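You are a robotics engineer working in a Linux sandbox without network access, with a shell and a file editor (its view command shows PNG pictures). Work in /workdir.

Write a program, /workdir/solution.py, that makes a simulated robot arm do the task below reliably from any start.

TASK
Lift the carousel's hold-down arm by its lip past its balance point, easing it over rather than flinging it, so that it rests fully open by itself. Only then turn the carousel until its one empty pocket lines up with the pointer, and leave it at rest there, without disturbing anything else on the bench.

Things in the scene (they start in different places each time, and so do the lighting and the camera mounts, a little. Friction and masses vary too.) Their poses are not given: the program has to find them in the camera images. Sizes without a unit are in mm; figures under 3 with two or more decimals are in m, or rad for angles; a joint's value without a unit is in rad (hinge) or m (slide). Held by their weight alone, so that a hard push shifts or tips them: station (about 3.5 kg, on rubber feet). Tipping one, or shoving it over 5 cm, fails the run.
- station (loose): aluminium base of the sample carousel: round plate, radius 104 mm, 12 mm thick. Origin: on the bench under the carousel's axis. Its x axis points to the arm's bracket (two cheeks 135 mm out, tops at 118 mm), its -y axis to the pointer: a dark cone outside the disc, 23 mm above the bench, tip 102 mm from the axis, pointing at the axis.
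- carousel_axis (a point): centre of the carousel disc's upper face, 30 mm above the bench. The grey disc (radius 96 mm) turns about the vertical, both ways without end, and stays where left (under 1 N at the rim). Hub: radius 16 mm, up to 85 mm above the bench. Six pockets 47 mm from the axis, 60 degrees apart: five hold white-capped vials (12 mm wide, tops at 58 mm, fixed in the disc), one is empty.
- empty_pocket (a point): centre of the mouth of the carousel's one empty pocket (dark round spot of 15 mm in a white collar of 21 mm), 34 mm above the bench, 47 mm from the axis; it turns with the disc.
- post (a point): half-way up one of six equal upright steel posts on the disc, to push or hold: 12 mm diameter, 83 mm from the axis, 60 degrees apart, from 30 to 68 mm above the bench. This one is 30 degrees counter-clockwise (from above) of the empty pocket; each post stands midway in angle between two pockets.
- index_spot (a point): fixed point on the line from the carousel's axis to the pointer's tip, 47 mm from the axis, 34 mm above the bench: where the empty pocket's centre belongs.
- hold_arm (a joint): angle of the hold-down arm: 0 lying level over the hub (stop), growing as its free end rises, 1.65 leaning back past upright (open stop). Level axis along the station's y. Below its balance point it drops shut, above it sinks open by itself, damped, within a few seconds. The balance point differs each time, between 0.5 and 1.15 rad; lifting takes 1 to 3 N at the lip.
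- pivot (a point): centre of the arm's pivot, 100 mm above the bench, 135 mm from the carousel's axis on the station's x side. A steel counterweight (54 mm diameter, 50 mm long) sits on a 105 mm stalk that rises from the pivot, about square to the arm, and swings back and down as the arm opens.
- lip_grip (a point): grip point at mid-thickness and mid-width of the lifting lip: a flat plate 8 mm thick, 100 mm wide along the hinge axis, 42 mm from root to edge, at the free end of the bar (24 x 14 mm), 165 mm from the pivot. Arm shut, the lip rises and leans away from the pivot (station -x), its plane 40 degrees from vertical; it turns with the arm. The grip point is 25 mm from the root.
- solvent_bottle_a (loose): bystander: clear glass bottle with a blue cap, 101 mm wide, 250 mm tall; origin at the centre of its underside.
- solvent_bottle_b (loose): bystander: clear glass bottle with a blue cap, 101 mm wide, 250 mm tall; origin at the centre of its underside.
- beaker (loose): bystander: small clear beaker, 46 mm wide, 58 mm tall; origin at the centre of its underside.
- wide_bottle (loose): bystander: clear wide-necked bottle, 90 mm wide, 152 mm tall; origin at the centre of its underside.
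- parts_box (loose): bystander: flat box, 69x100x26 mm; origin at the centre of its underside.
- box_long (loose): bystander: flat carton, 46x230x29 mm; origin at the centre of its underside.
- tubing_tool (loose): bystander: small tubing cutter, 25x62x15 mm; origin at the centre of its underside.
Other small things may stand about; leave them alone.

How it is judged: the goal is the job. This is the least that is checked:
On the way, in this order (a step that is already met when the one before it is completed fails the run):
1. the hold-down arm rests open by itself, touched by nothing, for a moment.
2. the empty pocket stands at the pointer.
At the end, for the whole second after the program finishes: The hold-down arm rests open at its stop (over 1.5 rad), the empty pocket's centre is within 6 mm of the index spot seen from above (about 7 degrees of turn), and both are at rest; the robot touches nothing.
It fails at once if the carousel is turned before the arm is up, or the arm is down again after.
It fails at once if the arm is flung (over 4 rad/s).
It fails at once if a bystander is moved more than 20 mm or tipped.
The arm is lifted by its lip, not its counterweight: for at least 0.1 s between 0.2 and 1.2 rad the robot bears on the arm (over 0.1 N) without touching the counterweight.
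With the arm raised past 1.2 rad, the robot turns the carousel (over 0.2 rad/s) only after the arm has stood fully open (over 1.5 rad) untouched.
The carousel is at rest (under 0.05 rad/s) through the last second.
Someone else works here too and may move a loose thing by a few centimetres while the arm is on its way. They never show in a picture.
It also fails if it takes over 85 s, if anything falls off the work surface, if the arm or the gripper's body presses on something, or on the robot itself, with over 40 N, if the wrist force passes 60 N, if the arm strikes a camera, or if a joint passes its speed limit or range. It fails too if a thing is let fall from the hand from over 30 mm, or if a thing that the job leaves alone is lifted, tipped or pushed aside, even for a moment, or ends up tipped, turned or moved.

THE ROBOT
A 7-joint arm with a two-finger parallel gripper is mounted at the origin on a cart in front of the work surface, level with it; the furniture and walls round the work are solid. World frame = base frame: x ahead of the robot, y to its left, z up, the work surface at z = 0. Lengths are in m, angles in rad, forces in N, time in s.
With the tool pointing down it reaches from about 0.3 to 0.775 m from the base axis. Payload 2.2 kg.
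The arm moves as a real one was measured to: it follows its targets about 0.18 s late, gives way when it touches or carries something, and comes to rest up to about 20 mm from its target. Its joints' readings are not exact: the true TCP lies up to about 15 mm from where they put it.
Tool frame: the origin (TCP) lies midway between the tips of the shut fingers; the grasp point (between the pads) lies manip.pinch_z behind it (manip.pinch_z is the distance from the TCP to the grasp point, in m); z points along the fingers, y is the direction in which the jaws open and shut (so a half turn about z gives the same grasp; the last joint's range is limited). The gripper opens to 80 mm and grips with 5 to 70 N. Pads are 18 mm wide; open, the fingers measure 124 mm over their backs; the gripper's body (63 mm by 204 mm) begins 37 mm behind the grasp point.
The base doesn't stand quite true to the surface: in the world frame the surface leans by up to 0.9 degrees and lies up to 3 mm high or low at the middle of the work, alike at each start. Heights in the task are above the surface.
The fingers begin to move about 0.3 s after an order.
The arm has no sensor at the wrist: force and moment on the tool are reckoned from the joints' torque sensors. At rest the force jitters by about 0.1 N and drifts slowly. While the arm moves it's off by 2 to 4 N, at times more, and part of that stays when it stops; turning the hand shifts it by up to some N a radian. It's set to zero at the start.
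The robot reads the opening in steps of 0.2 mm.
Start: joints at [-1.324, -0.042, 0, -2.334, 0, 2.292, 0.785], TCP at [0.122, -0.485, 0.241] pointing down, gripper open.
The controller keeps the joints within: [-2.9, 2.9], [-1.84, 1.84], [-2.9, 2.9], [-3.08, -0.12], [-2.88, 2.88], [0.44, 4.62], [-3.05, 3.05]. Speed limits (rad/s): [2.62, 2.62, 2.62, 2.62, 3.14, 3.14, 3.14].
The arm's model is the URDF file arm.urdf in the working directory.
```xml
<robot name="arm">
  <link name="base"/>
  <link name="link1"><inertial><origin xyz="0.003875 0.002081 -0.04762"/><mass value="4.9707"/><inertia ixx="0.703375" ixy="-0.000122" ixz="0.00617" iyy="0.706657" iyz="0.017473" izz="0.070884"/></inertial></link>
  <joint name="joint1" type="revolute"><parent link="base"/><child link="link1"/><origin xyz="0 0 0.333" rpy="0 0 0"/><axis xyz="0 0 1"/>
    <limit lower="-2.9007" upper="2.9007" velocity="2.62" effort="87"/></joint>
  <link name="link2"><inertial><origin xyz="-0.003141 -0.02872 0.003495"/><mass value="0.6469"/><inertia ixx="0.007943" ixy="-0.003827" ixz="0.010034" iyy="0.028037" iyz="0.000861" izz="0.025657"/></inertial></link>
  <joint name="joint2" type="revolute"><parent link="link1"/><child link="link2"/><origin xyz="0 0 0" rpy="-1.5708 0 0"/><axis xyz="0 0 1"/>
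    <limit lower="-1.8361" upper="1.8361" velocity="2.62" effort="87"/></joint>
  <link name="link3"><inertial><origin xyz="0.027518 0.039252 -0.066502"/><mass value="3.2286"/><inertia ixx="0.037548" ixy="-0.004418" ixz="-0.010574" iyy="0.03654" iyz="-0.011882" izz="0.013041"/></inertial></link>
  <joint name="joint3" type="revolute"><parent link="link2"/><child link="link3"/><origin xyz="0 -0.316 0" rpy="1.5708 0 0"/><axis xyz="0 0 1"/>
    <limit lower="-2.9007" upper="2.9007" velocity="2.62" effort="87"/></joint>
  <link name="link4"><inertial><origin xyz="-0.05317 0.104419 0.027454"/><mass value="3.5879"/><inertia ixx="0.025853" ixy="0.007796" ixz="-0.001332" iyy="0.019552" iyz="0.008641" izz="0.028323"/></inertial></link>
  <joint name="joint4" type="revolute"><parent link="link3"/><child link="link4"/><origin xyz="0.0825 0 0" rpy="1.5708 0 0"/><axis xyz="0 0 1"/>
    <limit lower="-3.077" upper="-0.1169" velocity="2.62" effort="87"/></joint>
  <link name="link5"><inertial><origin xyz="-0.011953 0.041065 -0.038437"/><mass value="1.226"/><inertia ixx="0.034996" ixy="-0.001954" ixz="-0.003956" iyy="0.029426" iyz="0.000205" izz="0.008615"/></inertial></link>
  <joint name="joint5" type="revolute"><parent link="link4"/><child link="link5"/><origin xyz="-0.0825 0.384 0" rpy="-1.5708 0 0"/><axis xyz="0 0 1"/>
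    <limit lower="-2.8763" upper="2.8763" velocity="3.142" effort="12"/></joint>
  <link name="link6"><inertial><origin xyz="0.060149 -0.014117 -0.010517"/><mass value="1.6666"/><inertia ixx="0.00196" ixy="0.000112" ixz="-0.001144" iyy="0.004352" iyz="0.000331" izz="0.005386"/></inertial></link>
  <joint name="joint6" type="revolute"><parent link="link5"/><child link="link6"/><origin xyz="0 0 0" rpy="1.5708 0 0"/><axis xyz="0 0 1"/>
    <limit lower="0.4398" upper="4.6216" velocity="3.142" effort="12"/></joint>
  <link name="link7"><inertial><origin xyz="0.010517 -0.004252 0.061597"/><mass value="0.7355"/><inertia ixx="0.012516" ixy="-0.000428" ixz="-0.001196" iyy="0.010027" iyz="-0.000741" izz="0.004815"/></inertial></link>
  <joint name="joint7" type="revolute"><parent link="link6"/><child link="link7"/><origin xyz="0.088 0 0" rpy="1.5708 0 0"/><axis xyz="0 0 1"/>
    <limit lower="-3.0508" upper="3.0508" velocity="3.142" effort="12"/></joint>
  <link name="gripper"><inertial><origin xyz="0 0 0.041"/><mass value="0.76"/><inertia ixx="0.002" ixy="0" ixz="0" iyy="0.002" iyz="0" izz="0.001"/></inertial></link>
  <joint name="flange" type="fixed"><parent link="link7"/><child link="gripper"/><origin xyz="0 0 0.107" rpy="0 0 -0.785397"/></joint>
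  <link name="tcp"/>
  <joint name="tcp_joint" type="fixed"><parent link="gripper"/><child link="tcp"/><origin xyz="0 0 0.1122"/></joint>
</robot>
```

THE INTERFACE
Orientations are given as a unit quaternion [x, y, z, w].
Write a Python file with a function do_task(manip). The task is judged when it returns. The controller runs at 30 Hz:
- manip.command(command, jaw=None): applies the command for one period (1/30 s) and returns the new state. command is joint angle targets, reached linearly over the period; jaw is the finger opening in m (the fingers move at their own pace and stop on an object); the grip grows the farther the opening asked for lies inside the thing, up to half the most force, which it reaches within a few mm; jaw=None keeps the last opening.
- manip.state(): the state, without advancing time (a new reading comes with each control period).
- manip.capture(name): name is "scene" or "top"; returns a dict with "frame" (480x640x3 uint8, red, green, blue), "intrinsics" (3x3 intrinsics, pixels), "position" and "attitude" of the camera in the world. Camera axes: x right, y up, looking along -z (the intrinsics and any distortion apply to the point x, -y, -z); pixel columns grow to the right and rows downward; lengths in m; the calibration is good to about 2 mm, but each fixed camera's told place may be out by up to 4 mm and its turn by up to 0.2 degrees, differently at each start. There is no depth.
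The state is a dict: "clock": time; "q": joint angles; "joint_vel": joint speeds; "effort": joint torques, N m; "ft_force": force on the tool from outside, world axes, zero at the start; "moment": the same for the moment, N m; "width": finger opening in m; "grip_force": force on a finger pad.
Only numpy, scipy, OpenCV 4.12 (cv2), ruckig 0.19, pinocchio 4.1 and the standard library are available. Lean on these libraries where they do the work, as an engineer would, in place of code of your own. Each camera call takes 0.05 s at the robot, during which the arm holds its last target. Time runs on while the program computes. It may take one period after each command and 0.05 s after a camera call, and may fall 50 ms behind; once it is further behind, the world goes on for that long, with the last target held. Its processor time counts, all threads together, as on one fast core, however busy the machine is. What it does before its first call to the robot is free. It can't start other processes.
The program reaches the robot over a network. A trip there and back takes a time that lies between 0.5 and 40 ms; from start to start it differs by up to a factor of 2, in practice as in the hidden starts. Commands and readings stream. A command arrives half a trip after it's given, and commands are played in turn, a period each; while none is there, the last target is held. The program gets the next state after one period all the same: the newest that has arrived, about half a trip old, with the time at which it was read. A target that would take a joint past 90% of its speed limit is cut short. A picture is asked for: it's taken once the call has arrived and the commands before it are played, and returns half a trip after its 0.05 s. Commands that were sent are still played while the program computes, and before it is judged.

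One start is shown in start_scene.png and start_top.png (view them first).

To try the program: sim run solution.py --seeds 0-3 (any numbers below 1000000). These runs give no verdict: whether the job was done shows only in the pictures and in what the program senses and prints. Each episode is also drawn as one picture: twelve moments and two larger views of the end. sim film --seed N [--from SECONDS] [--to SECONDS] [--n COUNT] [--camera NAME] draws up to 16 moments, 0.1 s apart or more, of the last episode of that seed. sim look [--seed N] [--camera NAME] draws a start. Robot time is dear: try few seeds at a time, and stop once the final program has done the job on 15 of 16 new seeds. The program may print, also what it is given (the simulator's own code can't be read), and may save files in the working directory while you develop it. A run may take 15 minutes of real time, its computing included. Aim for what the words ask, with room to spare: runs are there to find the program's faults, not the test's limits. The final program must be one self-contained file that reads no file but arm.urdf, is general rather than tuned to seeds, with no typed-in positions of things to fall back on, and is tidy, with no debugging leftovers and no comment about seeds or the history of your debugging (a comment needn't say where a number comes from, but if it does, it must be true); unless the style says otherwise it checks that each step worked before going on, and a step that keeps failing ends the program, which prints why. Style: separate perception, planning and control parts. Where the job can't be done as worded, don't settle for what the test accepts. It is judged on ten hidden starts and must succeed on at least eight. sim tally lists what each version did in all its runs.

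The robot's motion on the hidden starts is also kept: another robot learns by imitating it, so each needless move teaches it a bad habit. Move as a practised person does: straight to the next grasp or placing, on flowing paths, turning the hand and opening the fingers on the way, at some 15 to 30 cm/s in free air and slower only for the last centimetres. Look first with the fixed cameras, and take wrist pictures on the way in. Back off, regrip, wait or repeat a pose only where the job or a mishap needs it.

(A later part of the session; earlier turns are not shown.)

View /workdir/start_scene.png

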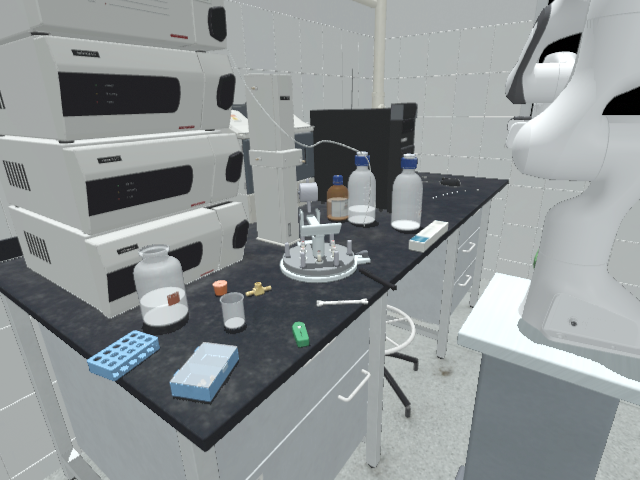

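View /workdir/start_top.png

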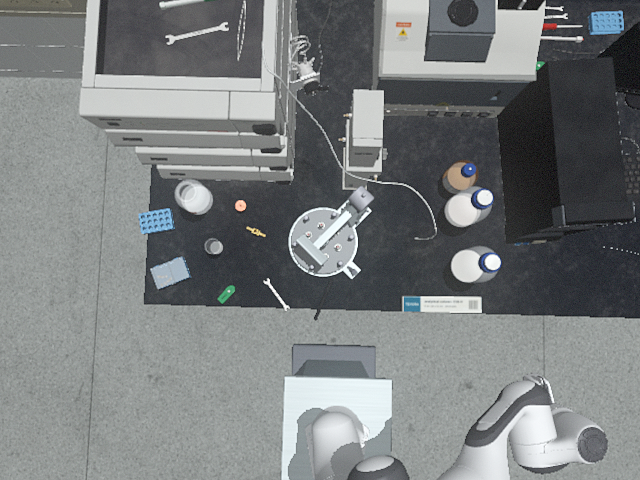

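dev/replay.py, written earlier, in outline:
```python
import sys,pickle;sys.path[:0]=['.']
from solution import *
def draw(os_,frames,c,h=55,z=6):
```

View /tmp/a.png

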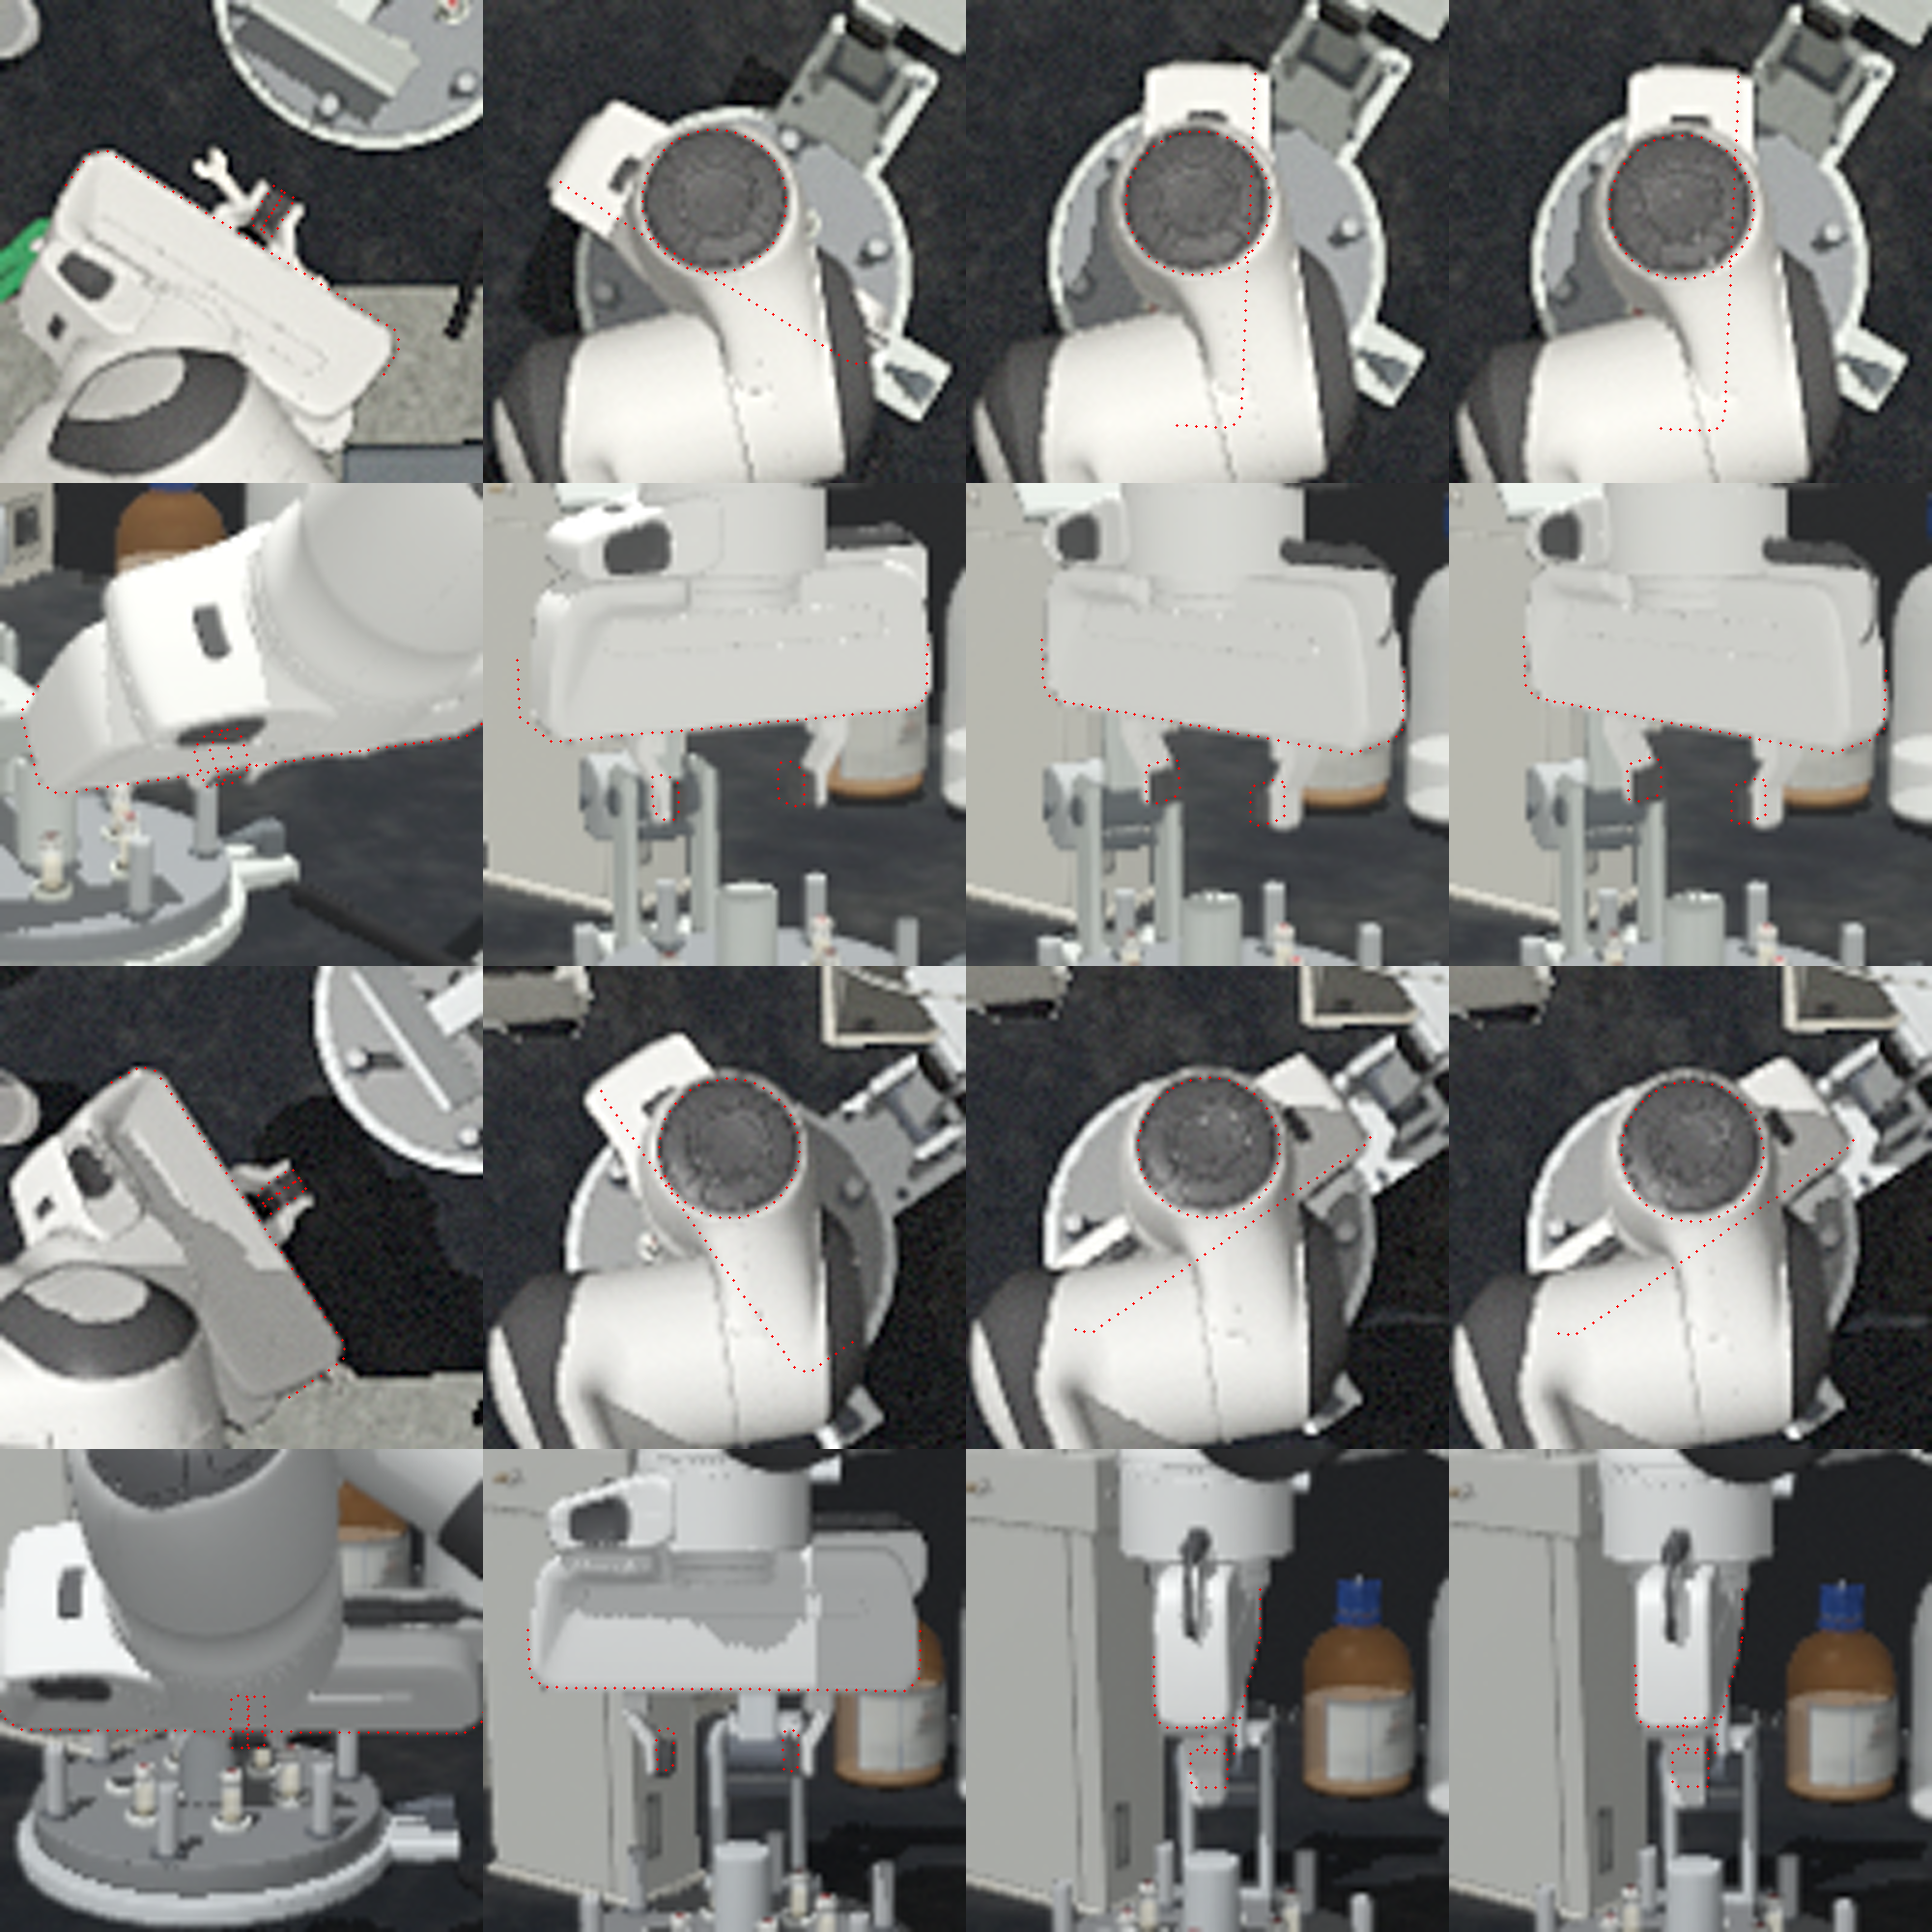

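```bash
cd /workdir; cat > dev/bundle.py <<'E'
from replay import *
from scipy.optimize import minimize
data=[]
for i,seed in enumerate((1,2,3)):
    P,L=looks(seed)
    data+=[(i,T,S,st,s) for T,S,st,s in L[1:]]
    if seed==3:
        for name,c,s in pickle.load(open('data/p1_5486.pkl','rb'))['shots'][1:]:
            data.append((i,View(c['top']),View(c['scene'],P.scene_trim),P.station,s))
names='capx capy capz capr hx0 hy0 z0 hx1 hy1 z1 hx2 hy2 z2 hx3 hy3 hy4 pady padz tipy tipz px'.split()
sh0=np.array([0,0,-295,33,16,94,-46,20,94,-51,15,101,-52,20,94,100,7,-18,12,0,9.])
def parts(sh,view,tool,l6,w):
    g=dict(zip(names,sh*1e-3));S=lambda v:(-v,v)
    body=np.vstack([box(S(g['hx0']),S(g['hy0']),(g['z0'],)),box(S(g['hx1']),S(g['hy1']),(g['z1'],)),box(S(g['hx2']),S(g['hy2']),(g['z2'],)),box(S(g['hx3']),S(g['hy3']),(-.1,)),box(S(g['hx2']),S(g['hy4']),(-.1,))])
    p=[(body,EITHER,lambda p:p[:,2]>-.08)]
    sight=tool.translation-view.position;sight/=np.linalg.norm(sight);c=sight@tool.rotation[:,2]
    if c>.95:return [(cylinder(g['capr'],(g['capz'],),36)+tool.rotation.T@l6@[g['capx'],0,g['capy']],DARK,None)]
    if c<.8:
      for s in(1,-1):
        p.append((box(S(g['px']),(s*w/2,s*(w/2+g['pady'])),(g['padz'],g['tipz'])),EITHER,None))
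        p.append((box(S(g['px']),(s*(w/2+g['pady']),s*(w/2+g['tipy'])),(-.025,g['tipz'])),EITHER,lambda p:p[:,2]>-.015))
    return p
def frames(x,d):
    i,T,S,st,s=d;o=x[len(sh0)+10*i:][:10];f=K.forward(s['q']+o[:7]*1e-3);l6=K.data.oMi[6].rotation.copy();f.translation=f.translation+o[7:]*1e-3;return f,l6
x=np.r_[sh0,np.zeros(30)];x[0]=4
for i,o in enumerate(([-8,3,-3],[-4,1,-2],[-7,-4,-4])):x[len(sh0)+10*i+7:][:3]=o
sig=np.r_[5,5,20,3,[3]*17,np.tile([6]*7+[8]*3,3)];x0=np.r_[sh0,np.zeros(30)]
def seg(parts_,v,f,uv):  # signed distance of edge pixels to their own hull
    out=[]
    for (V,_,_),u in zip(parts_,uv):
        h=cv2.convexHull(v.project(carry(f,V)).astype('f4'))[:,0].astype(float);e=np.roll(h,-1,0)-h;n=e[:,::-1]*[1,-1]/(np.linalg.norm(e,axis=1,keepdims=True)+1e-9)
        out.append((u@n.T-(h*n).sum(1)).max(1))
    return np.concatenate(out)
from scipy.optimize import least_squares
for reach in(3,2.5,2,1.5,1.5):
    obs=[]
    for d in data:
        f,l6=frames(x,d)
        for v in d[1:3]:
            uv=[];W=[]
            for p in parts(x[:len(sh0)],v,f,l6,d[4]['width']):
                o=Outline.of(v,f,[p]);n,di,w=o.nearest_edges(f,reach);uv.append(o.pixels(f)+n*di[:,None]);W.append(w)
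            obs.append((d,v,uv,np.sqrt(np.concatenate(W))))
    def res(x):
        r=[]
        for d,v,uv,w in obs:
            f,l6=frames(x,d);r.append(seg(parts(x[:len(sh0)],v,f,l6,d[4]['width']),v,f,uv)*w)
        return np.concatenate(r+[(x-x0)/sig*.5])
    r=least_squares(lambda y:res(y-1000),x+1000,loss='cauchy',f_scale=.5,diff_step=1e-4,max_nfev=6);x=r.x-1000;print(r.cost)
print(dict(zip(names,x.round(1).tolist())));print(x[len(sh0):].reshape(3,10))
ims=[]
for d in data:
    f,l6=frames(x,d);print(d[0],round(d[4]['clock'],1),(f.translation-K.forward(d[4]['q']).translation)*1e3,d[3].actInv(f).translation*1e3)
    ims.append(draw([Outline.of(d[2],f,parts(x[:len(sh0)],d[2],f,l6,d[4]['width']))],[f],d[2].project(carry(f,[0,0,-.04])),48,5))
cv2.imwrite('/tmp/a.png',np.vstack([np.hstack(ims[i:i+4]) for i in(0,6,11,16)]))
E
time python dev/bundle.py
```

View /tmp/a.png

```text
272.89193321965683
203.82509573208074
135.43020218966274
111.8516579870344
112.83821794086856
{'capx': 1.9, 'capy': -0.9, 'capz': -289.7, 'capr': 33.2, 'hx0': 17.4, 'hy0': 91.4, 'z0': -46.2, 'hx1': 18.3, 'hy1': 93.1, 'z1': -52.7, 'hx2': 15.2, 'hy2': 100.1, 'z2': -55.4, 'hx3': 20.4, 'hy3': 93.2, 'hy4': 97.8, 'pady': 8.4, 'padz': -15.5, 'tipy': 14.7, 'tipz': 2.2, 'px': 8.2}
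[[  1.37  15.5    0.44   7.07  17.95  -9.15  -0.55  -8.38   4.47   1.63]
 [ -3.     0.73   4.98  -0.89  27.52 -10.38 -19.41  -0.57   3.16  -0.64]
 [ -5.59   5.44  14.56  -1.35  21.67 -11.23  -3.95  -3.29  -4.98   0.24]]
0 3.7 [-9.3   3.39 -3.02] [-144.31  -23.28  120.24]
0 9.4 [-10.62   6.47  -5.05] [ -3.7    5.28 130.48]
0 15.1 [-10.56   6.45  -4.94] [ -6.58  -2.74 133.83]
0 15.7 [-10.55   6.46  -4.95] [ -5.68  -2.31 134.6 ]
0 22.7 [-10.55   6.44  -4.94] [ -7.36  -2.54 133.95]
1 3.8 [-5.21  1.25 -2.36] [-156.67  -33.74  121.82]
1 9.7 [-3.8   6.27 -2.22] [ -4.76   5.25 132.52]
1 15.9 [-3.8   6.2  -2.24] [ -7.18  -2.6  133.85]
1 16.5 [-3.8   6.2  -2.25] [ -6.41  -1.32 135.  ]
1 20.8 [-3.76  5.47 -2.2 ] [-0.95  0.18 62.69]
1 22.7 [-3.81  6.16 -2.24] [ -5.1   -0.61 128.05]
2 3.6 [-7.77 -4.49 -2.71] [-151.54   -8.16  120.88]
2 9.4 [-7.57  1.77 -4.17] [ -4.69   6.8  131.71]
2 14.0 [-7.86  1.4  -4.11] [-1.86 -1.45 69.1 ]
2 15.9 [-7.52  1.67 -4.12] [ -7.43  -2.59 133.87]
2 5.4 [-7.56 -2.79 -4.54] [-136.      6.2   244.25]
2 8.0 [-7.45 -4.05 -2.91] [-128.81    2.85  124.34]
2 9.2 [-7.45 -4.05 -2.91] [-128.8     2.85  124.34]
2 13.3 [-7.67  1.38 -4.13] [-43.24  11.44 181.12]
2 15.6 [-7.67  1.4  -4.12] [-43.57  11.19 180.96]
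2 17.9 [-7.67  1.4  -4.11] [-43.11  10.67 180.9 ]

real	0m15.338s
user	0m21.680s
sys	0m0.500s
```

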